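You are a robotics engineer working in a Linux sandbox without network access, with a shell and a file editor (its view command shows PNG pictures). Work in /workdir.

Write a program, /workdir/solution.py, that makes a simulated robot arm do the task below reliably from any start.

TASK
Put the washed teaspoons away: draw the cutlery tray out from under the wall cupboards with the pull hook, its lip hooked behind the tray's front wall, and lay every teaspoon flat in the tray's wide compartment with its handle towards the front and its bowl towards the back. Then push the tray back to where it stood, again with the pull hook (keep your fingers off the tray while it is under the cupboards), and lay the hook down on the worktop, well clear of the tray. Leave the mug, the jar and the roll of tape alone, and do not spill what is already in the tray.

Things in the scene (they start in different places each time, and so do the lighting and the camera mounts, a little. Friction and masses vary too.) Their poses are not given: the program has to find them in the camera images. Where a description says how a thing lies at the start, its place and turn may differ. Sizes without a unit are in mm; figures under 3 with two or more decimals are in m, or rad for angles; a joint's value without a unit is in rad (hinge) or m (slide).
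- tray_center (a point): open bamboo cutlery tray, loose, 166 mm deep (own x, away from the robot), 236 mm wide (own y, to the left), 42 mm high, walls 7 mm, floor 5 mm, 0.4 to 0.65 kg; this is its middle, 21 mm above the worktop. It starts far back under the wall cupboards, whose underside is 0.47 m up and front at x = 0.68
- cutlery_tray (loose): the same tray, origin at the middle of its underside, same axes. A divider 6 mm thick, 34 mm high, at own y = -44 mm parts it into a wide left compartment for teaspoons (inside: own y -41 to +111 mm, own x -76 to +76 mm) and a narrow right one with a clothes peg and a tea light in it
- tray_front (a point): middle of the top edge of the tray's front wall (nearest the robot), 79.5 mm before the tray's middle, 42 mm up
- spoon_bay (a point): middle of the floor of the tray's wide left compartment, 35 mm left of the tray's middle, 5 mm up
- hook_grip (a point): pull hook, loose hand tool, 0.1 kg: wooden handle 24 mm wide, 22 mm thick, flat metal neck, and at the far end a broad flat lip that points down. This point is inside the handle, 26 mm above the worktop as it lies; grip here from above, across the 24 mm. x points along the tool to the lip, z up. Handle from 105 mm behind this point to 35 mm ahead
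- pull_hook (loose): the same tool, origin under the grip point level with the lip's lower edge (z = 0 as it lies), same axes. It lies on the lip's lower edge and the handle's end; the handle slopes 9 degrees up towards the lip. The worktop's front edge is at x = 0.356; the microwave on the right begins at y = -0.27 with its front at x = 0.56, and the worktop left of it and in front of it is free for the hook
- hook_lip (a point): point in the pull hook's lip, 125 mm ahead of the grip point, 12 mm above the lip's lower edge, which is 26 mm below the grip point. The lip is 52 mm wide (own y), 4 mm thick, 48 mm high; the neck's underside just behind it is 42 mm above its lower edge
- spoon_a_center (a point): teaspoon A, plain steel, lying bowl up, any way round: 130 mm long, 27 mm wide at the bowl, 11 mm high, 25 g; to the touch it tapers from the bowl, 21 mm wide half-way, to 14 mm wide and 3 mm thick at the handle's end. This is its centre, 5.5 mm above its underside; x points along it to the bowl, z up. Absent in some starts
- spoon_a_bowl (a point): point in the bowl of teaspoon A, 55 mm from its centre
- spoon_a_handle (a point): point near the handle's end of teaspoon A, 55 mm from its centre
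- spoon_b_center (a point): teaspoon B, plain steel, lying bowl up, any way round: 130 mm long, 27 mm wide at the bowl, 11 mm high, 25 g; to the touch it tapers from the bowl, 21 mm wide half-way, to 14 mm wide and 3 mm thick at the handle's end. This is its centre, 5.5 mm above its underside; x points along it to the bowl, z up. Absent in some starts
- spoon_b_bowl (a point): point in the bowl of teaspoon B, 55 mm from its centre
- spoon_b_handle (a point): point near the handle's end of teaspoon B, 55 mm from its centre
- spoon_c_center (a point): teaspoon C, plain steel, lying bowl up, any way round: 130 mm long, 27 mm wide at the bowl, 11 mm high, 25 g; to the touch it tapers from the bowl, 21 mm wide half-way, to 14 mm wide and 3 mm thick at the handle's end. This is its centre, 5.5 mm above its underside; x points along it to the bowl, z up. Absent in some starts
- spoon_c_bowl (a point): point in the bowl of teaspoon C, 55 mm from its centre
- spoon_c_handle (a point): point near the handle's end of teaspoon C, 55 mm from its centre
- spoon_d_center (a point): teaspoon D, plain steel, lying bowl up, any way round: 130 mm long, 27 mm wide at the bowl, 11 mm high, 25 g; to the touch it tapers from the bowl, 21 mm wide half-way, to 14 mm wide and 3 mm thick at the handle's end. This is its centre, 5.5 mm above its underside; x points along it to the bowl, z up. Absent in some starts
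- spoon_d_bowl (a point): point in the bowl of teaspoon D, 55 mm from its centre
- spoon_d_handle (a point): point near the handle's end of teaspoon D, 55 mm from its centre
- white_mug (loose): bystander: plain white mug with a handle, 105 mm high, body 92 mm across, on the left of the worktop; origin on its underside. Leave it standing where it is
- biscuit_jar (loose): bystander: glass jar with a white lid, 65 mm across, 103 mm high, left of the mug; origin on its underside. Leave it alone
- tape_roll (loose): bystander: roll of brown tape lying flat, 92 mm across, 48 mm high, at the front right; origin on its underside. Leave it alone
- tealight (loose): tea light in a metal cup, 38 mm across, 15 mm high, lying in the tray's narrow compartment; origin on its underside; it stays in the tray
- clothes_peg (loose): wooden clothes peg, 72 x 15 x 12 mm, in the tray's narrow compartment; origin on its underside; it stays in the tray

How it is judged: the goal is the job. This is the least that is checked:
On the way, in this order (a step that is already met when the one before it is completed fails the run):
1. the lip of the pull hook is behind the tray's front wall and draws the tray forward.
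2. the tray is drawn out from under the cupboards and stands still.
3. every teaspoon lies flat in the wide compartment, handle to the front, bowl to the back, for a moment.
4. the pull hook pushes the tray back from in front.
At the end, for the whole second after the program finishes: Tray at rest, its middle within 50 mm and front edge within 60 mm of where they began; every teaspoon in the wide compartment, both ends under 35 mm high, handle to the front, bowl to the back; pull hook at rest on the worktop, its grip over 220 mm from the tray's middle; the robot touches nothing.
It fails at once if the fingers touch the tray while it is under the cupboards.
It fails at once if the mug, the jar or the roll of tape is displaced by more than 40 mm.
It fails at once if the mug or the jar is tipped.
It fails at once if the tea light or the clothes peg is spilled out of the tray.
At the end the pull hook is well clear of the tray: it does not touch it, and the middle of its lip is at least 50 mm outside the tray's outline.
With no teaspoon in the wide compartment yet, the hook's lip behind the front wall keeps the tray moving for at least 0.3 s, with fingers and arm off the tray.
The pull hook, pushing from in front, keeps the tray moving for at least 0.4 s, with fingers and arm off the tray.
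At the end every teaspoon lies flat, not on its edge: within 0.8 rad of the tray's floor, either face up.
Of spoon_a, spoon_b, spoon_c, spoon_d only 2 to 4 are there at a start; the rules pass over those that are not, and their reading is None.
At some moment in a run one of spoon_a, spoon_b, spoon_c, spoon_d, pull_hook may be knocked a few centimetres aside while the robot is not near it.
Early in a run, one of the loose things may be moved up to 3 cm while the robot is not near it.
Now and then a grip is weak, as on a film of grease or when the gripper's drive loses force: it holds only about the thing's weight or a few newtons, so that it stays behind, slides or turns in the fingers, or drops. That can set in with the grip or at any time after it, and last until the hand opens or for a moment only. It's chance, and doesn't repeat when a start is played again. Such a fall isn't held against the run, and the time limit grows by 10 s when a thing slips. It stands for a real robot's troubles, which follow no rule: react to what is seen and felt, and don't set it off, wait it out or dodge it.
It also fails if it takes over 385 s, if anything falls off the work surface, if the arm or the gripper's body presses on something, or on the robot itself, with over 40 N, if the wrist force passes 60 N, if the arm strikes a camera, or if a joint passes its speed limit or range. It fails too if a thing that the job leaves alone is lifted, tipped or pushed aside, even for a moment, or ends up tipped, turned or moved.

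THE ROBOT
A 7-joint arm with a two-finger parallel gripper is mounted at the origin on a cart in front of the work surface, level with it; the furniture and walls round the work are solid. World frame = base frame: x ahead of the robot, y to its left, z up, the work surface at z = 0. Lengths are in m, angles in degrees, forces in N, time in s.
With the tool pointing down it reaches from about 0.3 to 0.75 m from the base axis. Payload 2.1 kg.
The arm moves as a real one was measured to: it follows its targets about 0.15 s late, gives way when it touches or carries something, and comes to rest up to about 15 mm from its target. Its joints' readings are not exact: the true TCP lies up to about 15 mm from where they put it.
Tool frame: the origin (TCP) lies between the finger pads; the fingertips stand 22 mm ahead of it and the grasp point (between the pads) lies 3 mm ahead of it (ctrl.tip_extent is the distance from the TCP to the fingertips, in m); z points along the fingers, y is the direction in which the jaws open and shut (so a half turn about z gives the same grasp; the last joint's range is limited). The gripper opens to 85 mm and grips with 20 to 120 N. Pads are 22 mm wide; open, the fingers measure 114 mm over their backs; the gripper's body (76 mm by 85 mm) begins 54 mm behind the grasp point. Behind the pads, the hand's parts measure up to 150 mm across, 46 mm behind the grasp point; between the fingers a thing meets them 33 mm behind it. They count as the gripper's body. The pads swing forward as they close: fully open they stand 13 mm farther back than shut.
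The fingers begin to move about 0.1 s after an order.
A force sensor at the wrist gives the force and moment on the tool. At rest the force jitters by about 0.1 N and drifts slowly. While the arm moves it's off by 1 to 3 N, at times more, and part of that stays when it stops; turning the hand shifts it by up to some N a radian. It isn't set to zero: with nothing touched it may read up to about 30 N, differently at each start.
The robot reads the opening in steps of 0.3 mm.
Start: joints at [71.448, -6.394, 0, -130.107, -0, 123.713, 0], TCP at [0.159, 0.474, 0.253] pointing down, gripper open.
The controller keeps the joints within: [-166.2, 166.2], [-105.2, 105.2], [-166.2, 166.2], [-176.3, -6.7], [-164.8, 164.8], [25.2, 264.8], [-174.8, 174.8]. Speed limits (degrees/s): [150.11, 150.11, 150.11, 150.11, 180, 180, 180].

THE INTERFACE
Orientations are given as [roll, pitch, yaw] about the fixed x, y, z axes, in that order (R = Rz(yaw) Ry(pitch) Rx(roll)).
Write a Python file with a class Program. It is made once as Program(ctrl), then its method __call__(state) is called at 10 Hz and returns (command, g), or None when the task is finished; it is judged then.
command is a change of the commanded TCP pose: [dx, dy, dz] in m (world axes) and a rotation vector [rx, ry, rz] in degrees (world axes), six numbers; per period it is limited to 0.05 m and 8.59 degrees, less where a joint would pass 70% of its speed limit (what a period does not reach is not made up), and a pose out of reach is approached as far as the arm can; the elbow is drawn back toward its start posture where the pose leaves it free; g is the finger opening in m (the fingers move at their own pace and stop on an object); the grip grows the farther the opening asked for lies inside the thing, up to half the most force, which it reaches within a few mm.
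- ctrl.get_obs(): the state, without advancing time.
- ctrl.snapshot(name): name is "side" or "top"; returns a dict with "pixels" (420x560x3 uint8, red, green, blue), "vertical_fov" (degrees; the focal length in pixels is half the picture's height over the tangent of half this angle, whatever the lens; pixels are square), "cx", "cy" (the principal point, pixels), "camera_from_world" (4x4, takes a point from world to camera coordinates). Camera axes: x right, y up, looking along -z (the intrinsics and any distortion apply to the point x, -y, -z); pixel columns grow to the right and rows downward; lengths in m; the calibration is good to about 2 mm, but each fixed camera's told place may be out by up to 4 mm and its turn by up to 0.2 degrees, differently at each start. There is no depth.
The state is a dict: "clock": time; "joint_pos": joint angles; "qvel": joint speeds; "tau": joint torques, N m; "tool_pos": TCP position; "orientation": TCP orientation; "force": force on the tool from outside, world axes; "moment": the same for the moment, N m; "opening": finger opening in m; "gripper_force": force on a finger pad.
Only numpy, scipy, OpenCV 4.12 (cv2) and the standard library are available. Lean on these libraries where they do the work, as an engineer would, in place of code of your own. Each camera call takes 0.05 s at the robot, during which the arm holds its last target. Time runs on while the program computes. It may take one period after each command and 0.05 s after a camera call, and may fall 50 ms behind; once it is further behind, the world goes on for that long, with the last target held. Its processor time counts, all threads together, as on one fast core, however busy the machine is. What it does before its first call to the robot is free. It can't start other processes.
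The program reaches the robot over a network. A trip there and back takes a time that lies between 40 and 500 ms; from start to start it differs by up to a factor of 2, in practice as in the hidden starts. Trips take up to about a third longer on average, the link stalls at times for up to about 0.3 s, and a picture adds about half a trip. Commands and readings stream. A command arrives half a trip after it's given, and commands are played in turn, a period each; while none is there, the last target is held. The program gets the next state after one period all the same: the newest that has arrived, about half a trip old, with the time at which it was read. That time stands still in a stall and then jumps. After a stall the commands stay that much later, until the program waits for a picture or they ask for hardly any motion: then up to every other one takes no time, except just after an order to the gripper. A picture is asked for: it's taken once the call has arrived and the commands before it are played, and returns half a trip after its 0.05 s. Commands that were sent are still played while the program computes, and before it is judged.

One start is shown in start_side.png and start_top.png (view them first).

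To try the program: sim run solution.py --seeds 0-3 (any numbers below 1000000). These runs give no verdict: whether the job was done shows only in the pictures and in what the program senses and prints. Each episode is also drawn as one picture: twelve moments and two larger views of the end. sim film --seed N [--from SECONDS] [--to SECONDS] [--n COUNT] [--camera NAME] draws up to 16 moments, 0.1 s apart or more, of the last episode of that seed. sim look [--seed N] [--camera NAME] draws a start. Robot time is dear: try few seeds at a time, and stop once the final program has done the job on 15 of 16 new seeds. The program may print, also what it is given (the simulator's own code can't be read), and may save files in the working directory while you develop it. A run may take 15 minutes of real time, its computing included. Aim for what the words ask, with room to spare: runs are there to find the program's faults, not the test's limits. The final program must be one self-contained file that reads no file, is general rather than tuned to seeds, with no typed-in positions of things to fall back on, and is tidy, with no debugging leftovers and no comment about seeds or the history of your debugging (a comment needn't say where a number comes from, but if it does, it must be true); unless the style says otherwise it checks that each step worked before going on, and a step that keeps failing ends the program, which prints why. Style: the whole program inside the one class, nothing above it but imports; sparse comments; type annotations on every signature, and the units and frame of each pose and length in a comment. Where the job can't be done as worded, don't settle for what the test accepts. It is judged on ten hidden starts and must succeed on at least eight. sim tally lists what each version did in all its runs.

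View /workdir/start_side.png

View /workdir/start_top.png

```bash
cd /workdir; ls -la; sim --help; sim run --help; sim look --help; sim film --help; nproc; python3 -V
```

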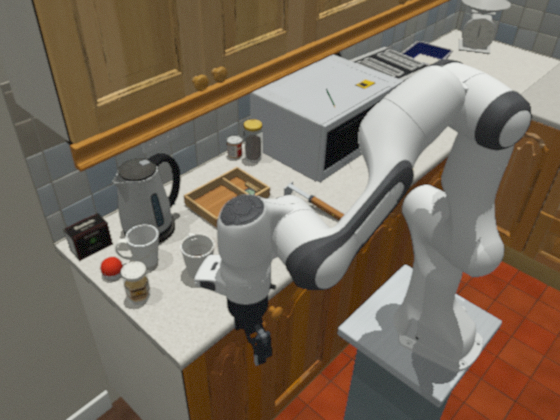

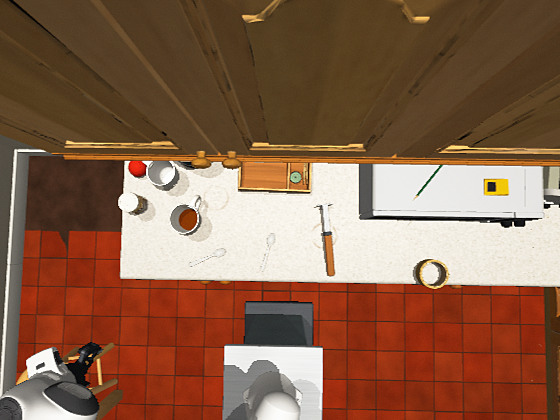

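```text
total 732
drwxr-xr-x  3 agent agent   4096 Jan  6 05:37 .
drwxr-xr-x 23 root  root    4096 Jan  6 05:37 ..
drwxr-xr-x  2 agent agent   4096 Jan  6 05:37 pics
-rw-r--r--  1 agent agent 384761 Jan  1  1970 start_side.png
-rw-r--r--  1 agent agent 350032 Jan  1  1970 start_top.png
usage: sim [-h] {run,look,film,tally} ...

positional arguments:
  {run,look,film,tally}

options:
  -h, --help            show this help message and exit
usage: sim run [-h] [--seeds SEEDS] [--film] program

positional arguments:
  program

options:
  -h, --help     show this help message and exit
  --seeds SEEDS
  --film
usage: sim look [-h] [--seed SEED] [--camera CAMERA]

options:
  -h, --help       show this help message and exit
  --seed SEED
  --camera CAMERA
usage: sim film [-h] [--seed SEED] [--from START] [--to STOP] [--n N]
                [--camera CAMERA]

options:
  -h, --help       show this help message and exit
  --seed SEED
  --from START
  --to STOP
  --n N
  --camera CAMERA
4
Python 3.13.15
```

```bash
cd /workdir; for s in 0 1 2 3 4 5 6 7; do sim look --seed $s; done; ls -la . pics; sim tally; python3 -c "import cv2,scipy,matplotlib;print(cv2.__version__)"; pip list 2>/dev/null
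```

```text
picture: /workdir/pics/look_1.png
picture: /workdir/pics/look_2.png
picture: /workdir/pics/look_3.png
picture: /workdir/pics/look_4.png
picture: /workdir/pics/look_5.png
picture: /workdir/pics/look_6.png
picture: /workdir/pics/look_7.png
picture: /workdir/pics/look_8.png
.:
total 732
drwxr-xr-x  3 agent agent   4096 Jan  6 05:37 .
drwxr-xr-x 23 root  root    4096 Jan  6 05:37 ..
drwxr-xr-x  2 agent agent   4096 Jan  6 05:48 pics
-rw-r--r--  1 agent agent 384761 Jan  1  1970 start_side.png
-rw-r--r--  1 agent agent 350032 Jan  1  1970 start_top.png

pics:
total 3036
drwxr-xr-x 2 agent agent   4096 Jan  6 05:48 .
drwxr-xr-x 3 agent agent   4096 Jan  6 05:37 ..
-rw-r--r-- 1 agent agent 381416 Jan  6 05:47 look_1.png
-rw-r--r-- 1 agent agent 382596 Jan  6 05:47 look_2.png
-rw-r--r-- 1 agent agent 383454 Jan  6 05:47 look_3.png
-rw-r--r-- 1 agent agent 385923 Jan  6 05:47 look_4.png
-rw-r--r-- 1 agent agent 381350 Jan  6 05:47 look_5.png
-rw-r--r-- 1 agent agent 394704 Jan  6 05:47 look_6.png
-rw-r--r-- 1 agent agent 385135 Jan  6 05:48 look_7.png
-rw-r--r-- 1 agent agent 384791 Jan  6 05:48 look_8.png
no runs yet
Traceback (most recent call last):
  File "<string>", line 1, in <module>
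    import cv2,scipy,matplotlib;print(cv2.__version__)
    ^^^^^^^^^^^^^^^^^^^^^^^^^^^
ModuleNotFoundError: No module named 'matplotlib'
```

```bash
cd /workdir; for s in 0 1 2 3 4 5 6 7; do sim look --seed $s --camera top; done; python3 -c "
import cv2,numpy as np
ims=[cv2.imread(f'pics/look_{i}.png') for i in range(9,17)]
print(ims[0].shape)
c=[cv2.resize(i[140:310,110:470],None,fx=2.5,fy=2.5,interpolation=cv2.INTER_CUBIC) for i in ims]
cv2.imwrite('m.png',np.vstack([np.hstack(c[i:i+2]) for i in range(0,8,2)]))
ims=[cv2.imread(f'pics/look_{i}.png') for i in range(1,7)]
cv2.imwrite('m2.png',np.vstack([np.hstack(ims[i:i+3]) for i in range(0,6,3)]))
"
```

View /workdir/m.png

View /workdir/m2.png

```text
picture: /workdir/pics/look_9.png
picture: /workdir/pics/look_10.png
picture: /workdir/pics/look_11.png
picture: /workdir/pics/look_12.png
picture: /workdir/pics/look_13.png
picture: /workdir/pics/look_14.png
picture: /workdir/pics/look_15.png
picture: /workdir/pics/look_16.png
(420, 560, 3)
```

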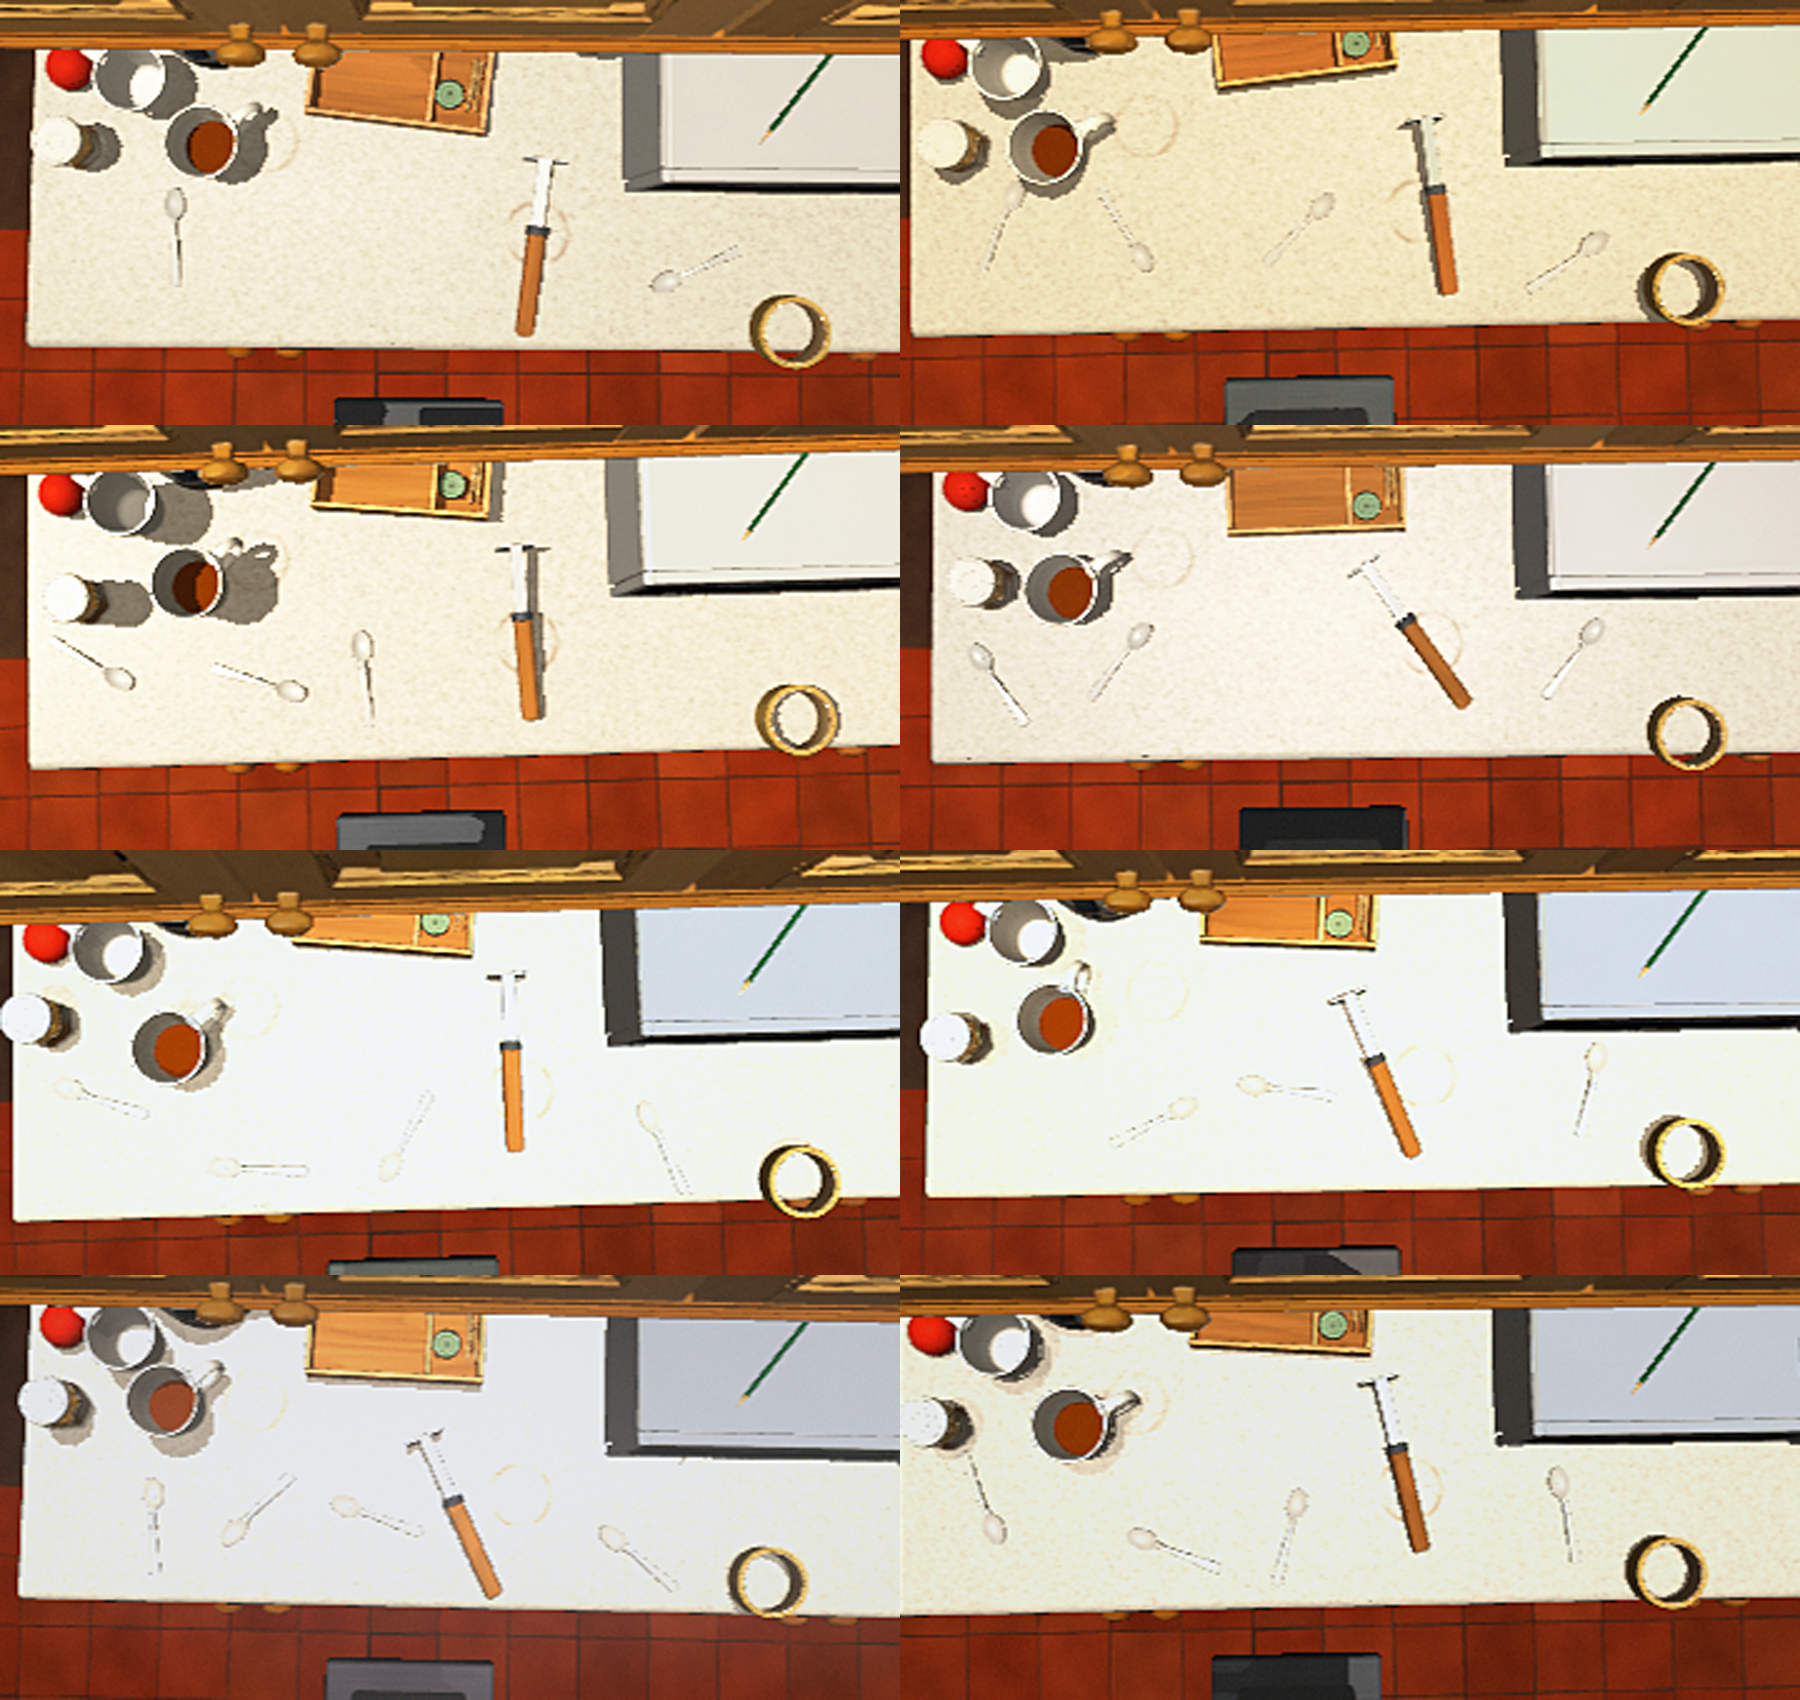

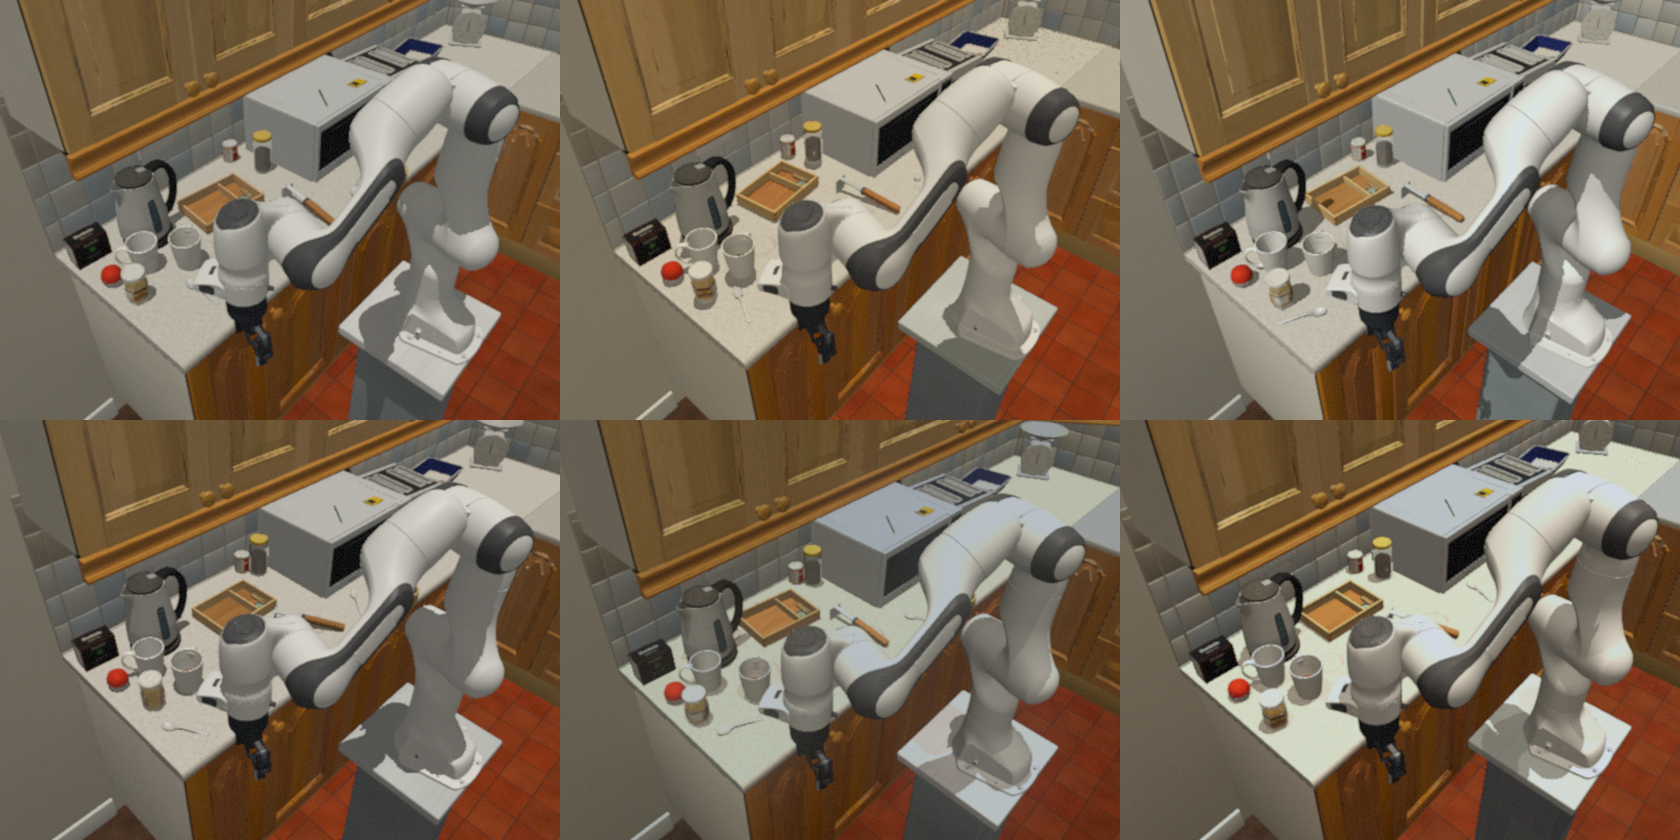

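```bash
cd /workdir; mkdir -p d; cat > probe0.py <<'E'
import numpy as np, pickle, time, os
class Program:
    def __init__(s,ctrl):
        s.c=ctrl
        print([a for a in dir(ctrl) if not a.startswith('_')], ctrl.tip_extent)
    def __call__(s,st):
        print(st)
        t=[s.c.snapshot('top') for _ in range(3)]; d=s.c.snapshot('side')
        print({k:v for k,v in t[0].items() if k!='pixels'},{k:v for k,v in d.items() if k!='pixels'}, s.c.get_obs()['clock'])
        n=f'd/s_{time.time_ns()}.pkl'; print(n)
        pickle.dump((t,d),open(n,'wb'))
        return None
E
time sim run probe0.py --seeds 0-5
```

```text
seed 0: ran (3.03 s)
  peaks (forces smoothed over 0.04 s; joint_speed as a share of its limit): {'wrist_N': 0.09, 'joint_speed': 0.0}
  printed:
    ['PlanningError', 'get_obs', 'snapshot', 'tip_extent'] 0.022
    {'clock': 0.0, 'joint_pos': array([ 7.14476917e+01, -6.08705832e+00,  3.50972276e-04, -1.30068233e+02,
           -2.57697641e-06,  1.23721462e+02,  2.64938756e-04]), 'qvel': array([-0.06242411,  0.03469077, -0.03095977, -0.00724181,  0.03431603,
            0.07172594,  0.02733475]), 'tau': array([ -0.04910512, -28.07744577,  -0.09353859,  23.53871272,
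             0.65970837,   2.56007799,  -0.04368276]), 'tool_pos': array([0.15904608, 0.47390975, 0.25095568]), 'orientation': array([179.99995944,   0.25971344,  71.44777704]), 'force': array([ 2.56910254,  4.83607064, -8.0939277 ]), 'moment': array([ 0.11836255, -0.15948124, -0.05961819]), 'gripper_force': 0.0, 'opening': 0.085428}
    {'vertical_fov': 53.89856224070852, 'cx': 281.0589326037705, 'cy': 211.38468964409014, 'camera_from_world': array([[ 0.0041073 , -0.99999012,  0.00170028, -0.01852808],
           [ 0.99782899,  0.00421017,  0.06572349, -0.58247268],
           [-0.06573   ,  0.00142664,  0.99783643, -1.33337642],
           [ 0.        ,  0.        ,  0.        ,  1.        ]])} {'vertical_fov': 43.48586023629584, 'cx': 272.95809587796725, 'cy': 202.7480333854531, 'camera_from_world': array([[-0.74464253, -0.66733165, -0.01326561,  0.38782633],
           [ 0.41416197, -0.47754622,  0.77486739, -0.29805251],
           [-0.52342847,  0.5715051 ,  0.63198461, -1.38295623],
           [ 0.        ,  0.        ,  0.        ,  1.        ]])} 1.6167
    d/s_1799214636246680589.pkl
seed 1: ran (2.63 s)
  peaks (forces smoothed over 0.04 s; joint_speed as a share of its limit): {'wrist_N': 0.09, 'joint_speed': 0.0}
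  printed:
    ['PlanningError', 'get_obs', 'snapshot', 'tip_extent'] 0.022
    {'clock': 0.0, 'joint_pos': array([ 7.14478667e+01, -6.08689796e+00,  1.06944195e-04, -1.30068407e+02,
            4.68533152e-05,  1.23721924e+02, -8.09261353e-05]), 'qvel': array([-0.05455026,  0.05468753,  0.0717699 ,  0.0393395 ,  0.041075  ,
            0.03085451,  0.04276106]), 'tau': array([ -0.04199183, -28.02451612,  -0.06809337,  23.60171956,
             0.70685743,   2.58040668,  -0.0445115 ]), 'tool_pos': array([0.15904667, 0.47391022, 0.25095361]), 'orientation': array([-179.99997212,    0.25958514,   71.44802791]), 'force': array([ 0.69206155, -4.68290967, -2.08908598]), 'moment': array([-0.05012713,  0.00824606, -0.05193508]), 'gripper_force': 0.0, 'opening': 0.085428}
    {'vertical_fov': 53.89856224070852, 'cx': 281.0589326037705, 'cy': 211.38468964409014, 'camera_from_world': array([[-0.01937977, -0.99978727,  0.00705951, -0.02564585],
           [ 0.99897208, -0.01907361,  0.0411215 , -0.55203834],
           [-0.0409781 ,  0.00784918,  0.99912921, -1.34419826],
           [ 0.        ,  0.        ,  0.        ,  1.        ]])} {'vertical_fov': 43.48586023629584, 'cx': 272.95809587796725, 'cy': 202.7480333854531, 'camera_from_world': array([[-0.75326254, -0.65768879, -0.0064037 ,  0.38554675],
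           [ 0.42018739, -0.48869272,  0.76460577, -0.29705565],
           [-0.50600209,  0.57325813,  0.64446645, -1.40188181],
           [ 0.        ,  0.        ,  0.        ,  1.        ]])} 1.2167
    d/s_1799214635902219520.pkl
seed 2: ran (3.13 s)
  peaks (forces smoothed over 0.04 s; joint_speed as a share of its limit): {'wrist_N': 0.09, 'joint_speed': 0.0}
  printed:
    ['PlanningError', 'get_obs', 'snapshot', 'tip_extent'] 0.022
    {'clock': 0.0, 'joint_pos': array([ 7.14481022e+01, -6.08689197e+00,  2.19485599e-04, -1.30068250e+02,
           -1.43523006e-04,  1.23722065e+02,  3.56889601e-05]), 'qvel': array([ 0.02498639,  0.07617105,  0.04590211, -0.04649654,  0.034428  ,
            0.00338028,  0.02611671]), 'tau': array([ -0.05005999, -28.07309954,  -0.14720093,  23.53813538,
             0.67420901,   2.56367025,  -0.10093455]), 'tool_pos': array([0.15904489, 0.47391266, 0.25095501]), 'orientation': array([179.99985755,   0.25929289,  71.44836436]), 'force': array([-0.19299479, -1.7248373 , -6.96529547]), 'moment': array([ 0.05870426,  0.10138105, -0.02808161]), 'gripper_force': 0.0, 'opening': 0.085428}
    {'vertical_fov': 53.89856224070852, 'cx': 281.0589326037705, 'cy': 211.38468964409014, 'camera_from_world': array([[-0.02910019, -0.99956765, -0.0042059 , -0.01233616],
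           [ 0.99763778, -0.02930543,  0.06212932, -0.56673605],
           [-0.06222571, -0.00238799,  0.99805925, -1.36002435],
           [ 0.        ,  0.        ,  0.        ,  1.        ]])} {'vertical_fov': 43.48586023629584, 'cx': 272.95809587796725, 'cy': 202.7480333854531, 'camera_from_world': array([[-0.73737169, -0.67518541, -0.0201904 ,  0.42078686],
           [ 0.42101264, -0.4827524 ,  0.76791828, -0.30687905],
           [-0.52823418,  0.55774079,  0.64022954, -1.38019973],
           [ 0.        ,  0.        ,  0.        ,  1.        ]])} 1.7083
    d/s_1799214636162189924.pkl
seed 3: ran (2.94 s)
  peaks (forces smoothed over 0.04 s; joint_speed as a share of its limit): {'wrist_N': 0.09, 'joint_speed': 0.0}
  printed:
    ['PlanningError', 'get_obs', 'snapshot', 'tip_extent'] 0.022
    {'clock': 0.0, 'joint_pos': array([ 7.14479325e+01, -6.08692345e+00,  4.47145238e-05, -1.30068270e+02,
            2.82360650e-04,  1.23721832e+02,  9.08657935e-05]), 'qvel': array([-0.00311998,  0.08679801,  0.00300778, -0.03395971,  0.00834115,
           -0.04277915,  0.0190949 ]), 'tau': array([ 3.67740618e-03, -2.80504967e+01, -1.19566937e-01,  2.34897972e+01,
            6.72832937e-01,  2.59439195e+00, -3.34648532e-02]), 'tool_pos': array([0.15904617, 0.47391102, 0.25095478]), 'orientation': array([-179.99977101,    0.25951387,   71.44772934]), 'force': array([2.30470721, 0.04325159, 0.31781098]), 'moment': array([ 0.00044063, -0.03428841, -0.02095259]), 'gripper_force': 0.0, 'opening': 0.085428}
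    {'vertical_fov': 53.89856224070852, 'cx': 281.0589326037705, 'cy': 211.38468964409014, 'camera_from_world': array([[-0.012592  , -0.99991166, -0.00425587, -0.02058381],
           [ 0.99872574, -0.01278486,  0.04882052, -0.56343666],
           [-0.04887062, -0.0036357 ,  0.9987985 , -1.36209963],
           [ 0.        ,  0.        ,  0.        ,  1.        ]])} {'vertical_fov': 43.48586023629584, 'cx': 272.95809587796725, 'cy': 202.7480333854531, 'camera_from_world': array([[-0.70944855, -0.70437138,  0.02331753,  0.38807895],
           [ 0.46499458, -0.44297132,  0.76652231, -0.3168708 ],
           [-0.52958738,  0.55465067,  0.64179424, -1.38721447],
           [ 0.        ,  0.        ,  0.        ,  1.        ]])} 1.5333
    d/s_1799214635928259058.pkl
seed 4: ran (2.92 s)
  peaks (forces smoothed over 0.04 s; joint_speed as a share of its limit): {'wrist_N': 0.09, 'joint_speed': 0.0}
  printed:
    ['PlanningError', 'get_obs', 'snapshot', 'tip_extent'] 0.022
    {'clock': 0.0, 'joint_pos': array([ 7.14479079e+01, -6.08689059e+00,  1.70073640e-04, -1.30068129e+02,
            8.33545034e-05,  1.23721820e+02, -2.88855250e-04]), 'qvel': array([-0.02414717,  0.03307974, -0.01108598,  0.00545717,  0.02899236,
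           -0.02080298,  0.01895529]), 'tau': array([ -0.03106527, -28.11593576,  -0.13890915,  23.54784206,
             0.64875458,   2.63335106,  -0.11375676]), 'tool_pos': array([0.15904619, 0.47391195, 0.25095558]), 'orientation': array([-179.99994761,    0.25941835,   71.44831956]), 'force': array([-5.79545723, -0.53249563, -1.72557724]), 'moment': array([ 0.01239393,  0.17422583, -0.0564193 ]), 'gripper_force': 0.0, 'opening': 0.085428}
    {'vertical_fov': 53.89856224070852, 'cx': 281.0589326037705, 'cy': 211.38468964409014, 'camera_from_world': array([[-0.03161404, -0.99947823,  0.00662022, -0.02040014],
           [ 0.99719833, -0.03109129,  0.06803544, -0.58987831],
           [-0.06779411,  0.00875255,  0.99766094, -1.32621572],
           [ 0.        ,  0.        ,  0.        ,  1.        ]])} {'vertical_fov': 43.48586023629584, 'cx': 272.95809587796725, 'cy': 202.7480333854531, 'camera_from_world': array([[-0.72487196, -0.68861376,  0.01928012,  0.38644537],
           [ 0.44614144, -0.44793945,  0.7747955 , -0.33279243],
           [-0.52489852,  0.5702292 ,  0.63191788, -1.39761213],
           [ 0.        ,  0.        ,  0.        ,  1.        ]])} 1.5083
    d/s_1799214644373991915.pkl
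seed 5: ran (3.33 s)
  peaks (forces smoothed over 0.04 s; joint_speed as a share of its limit): {'wrist_N': 0.09, 'joint_speed': 0.0}
  printed:
    ['PlanningError', 'get_obs', 'snapshot', 'tip_extent'] 0.022
    {'clock': 0.0, 'joint_pos': array([ 7.14479457e+01, -6.08707613e+00,  1.24574515e-04, -1.30068536e+02,
            1.16595137e-04,  1.23721600e+02, -3.41853424e-04]), 'qvel': array([-0.0349893 ,  0.00926087,  0.0300076 , -0.00808119,  0.03207536,
           -0.07792803, -0.01226335]), 'tau': array([-8.98843820e-03, -2.81287915e+01, -9.03982829e-02,  2.34654340e+01,
            6.39203298e-01,  2.55052525e+00, -2.20829702e-02]), 'tool_pos': array([0.15904501, 0.47390854, 0.25095365]), 'orientation': array([-179.99991498,    0.25985983,   71.44834664]), 'force': array([ 1.06432603, -5.6727861 , -1.12450721]), 'moment': array([-0.33034523, -0.1078011 ,  0.24581455]), 'gripper_force': 0.0, 'opening': 0.085428}
    {'vertical_fov': 53.89856224070852, 'cx': 281.0589326037705, 'cy': 211.38468964409014, 'camera_from_world': array([[-0.01852179, -0.99982555,  0.00241071, -0.02119558],
           [ 0.99712732, -0.01829459,  0.07350106, -0.57296615],
           [-0.07344414,  0.00376515,  0.99729223, -1.35430431],
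           [ 0.        ,  0.        ,  0.        ,  1.        ]])} {'vertical_fov': 43.48586023629584, 'cx': 272.95809587796725, 'cy': 202.7480333854531, 'camera_from_world': array([[-0.74479599, -0.66706665, -0.01735025,  0.4110389 ],
           [ 0.42314824, -0.4922405 ,  0.7606871 , -0.286947  ],
           [-0.51596949,  0.55921497,  0.64888682, -1.37532019],
           [ 0.        ,  0.        ,  0.        ,  1.        ]])} 1.9
    d/s_1799214644773019971.pkl
6 run

real	0m18.672s
user	0m0.034s
sys	0m0.018s
```

```bash
cd /workdir; i=0; for n in 636246680589 635902219520 636162189924 635928259058 644373991915 644773019971; do mv d/s_1799214$n.pkl d/s$i.pkl; i=$((i+1)); done
cat > u.py <<'E'
import numpy as np, cv2, pickle
def proj(s,P):
    P=np.asarray(P,float); T=s['camera_from_world']; c=P@T[:3,:3].T+T[:3,3]
    f=210/np.tan(np.radians(s['vertical_fov'])/2)
    return np.stack([s['cx']+f*c[...,0]/-c[...,2], s['cy']-f*c[...,1]/-c[...,2]],-1)
def back(s,uv,z):
    T=s['camera_from_world']; f=210/np.tan(np.radians(s['vertical_fov'])/2); uv=np.asarray(uv,float)
    d=np.stack([(uv[...,0]-s['cx'])/f,-(uv[...,1]-s['cy'])/f,-np.ones(uv.shape[:-1])],-1)@T[:3,:3]
    o=-T[:3,:3].T@T[:3,3]
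    return o+d*((z-o[2])/d[...,2])[...,None]
def rect(s,z=0,x=(0.3,0.9),y=(-0.6,0.55),r=0.001,grid=False):
    X,Y=np.meshgrid(np.arange(x[1],x[0],-r),np.arange(y[1],y[0],-r),indexing='ij')
    uv=proj(s,np.stack([X,Y,np.full_like(X,z)],-1)).astype(np.float32)
    im=cv2.remap(s['pixels'][...,::-1].copy(),uv[...,0],uv[...,1],cv2.INTER_CUBIC)
    if grid:
        for a in np.arange(-1,1.2,.1):
            for b in np.arange(-1,1,.1):
                cv2.drawMarker(im,(round((y[1]-b)/r),round((x[1]-a)/r)),(255,0,0),cv2.MARKER_CROSS,7)
    return im
E
python3 -c "
from u import *
S=[pickle.load(open(f'd/s{i}.pkl','rb')) for i in range(6)]
for t,d in S:
    T=t[0]['camera_from_world'];print(-T[:3,:3].T@T[:3,3]);T=d['camera_from_world'];print(-T[:3,:3].T@T[:3,3])
    print((t[0]['pixels'].astype(float)-t[1]['pixels'])[200:270,200:300].std(), t[0]['pixels'][200:205,250])
cv2.imwrite('m.png',np.vstack([rect(S[0][0][0],grid=True),rect(S[4][0][0],grid=True),rect(S[4][1],x=(.4,1.),grid=True)]))
cv2.imwrite('m2.png',np.vstack([cv2.resize(S[i][0][0]['pixels'][155:290,200:410,::-1],None,fx=7,fy=7,interpolation=cv2.INTER_NEAREST) for i in (1,4)]))
"
```

View /workdir/m.png

View /workdir/m2.png

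```text
[ 0.4936414  -0.01417334  1.3688052 ]
[-0.31164467  0.90684148  1.11010298]
1.0409927714030385 [[246 240 221]
 [239 231 207]
 [242 232 210]
 [241 233 208]
 [243 235 213]]
[ 0.49589119 -0.0256189   1.36590944]
[-0.29411816  0.91204098  1.13306519]
1.1544681757014712 [[241 230 194]
 [240 227 188]
 [240 228 190]
 [234 218 178]
 [236 221 182]]
[ 0.48040982 -0.032187    1.39254391]
[-0.28959239  0.90575623  1.12779853]
0.9941369791599813 [[249 241 221]
 [249 242 222]
 [250 244 227]
 [251 246 231]
 [249 243 225]]
[ 0.49589285 -0.03273763  1.38788273]
[-0.31198603  0.90240646  1.12414575]
0.7655046562136687 [[247 239 226]
 [250 246 234]
 [250 245 233]
 [249 243 229]
 [249 243 230]]
[ 0.49767112 -0.0271218   1.36338131]
[-0.30500862  0.91399998  1.13357146]
0.6810815728262933 [[241 245 240]
 [241 244 242]
 [241 244 243]
 [241 245 244]
 [241 245 245]]
[ 0.47146191 -0.0265749   1.39280188]
[-0.28206201  0.90204304  1.11783565]
0.6974580604106214 [[241 245 242]
 [242 245 241]
 [241 245 235]
 [241 245 241]
 [241 245 242]]
```

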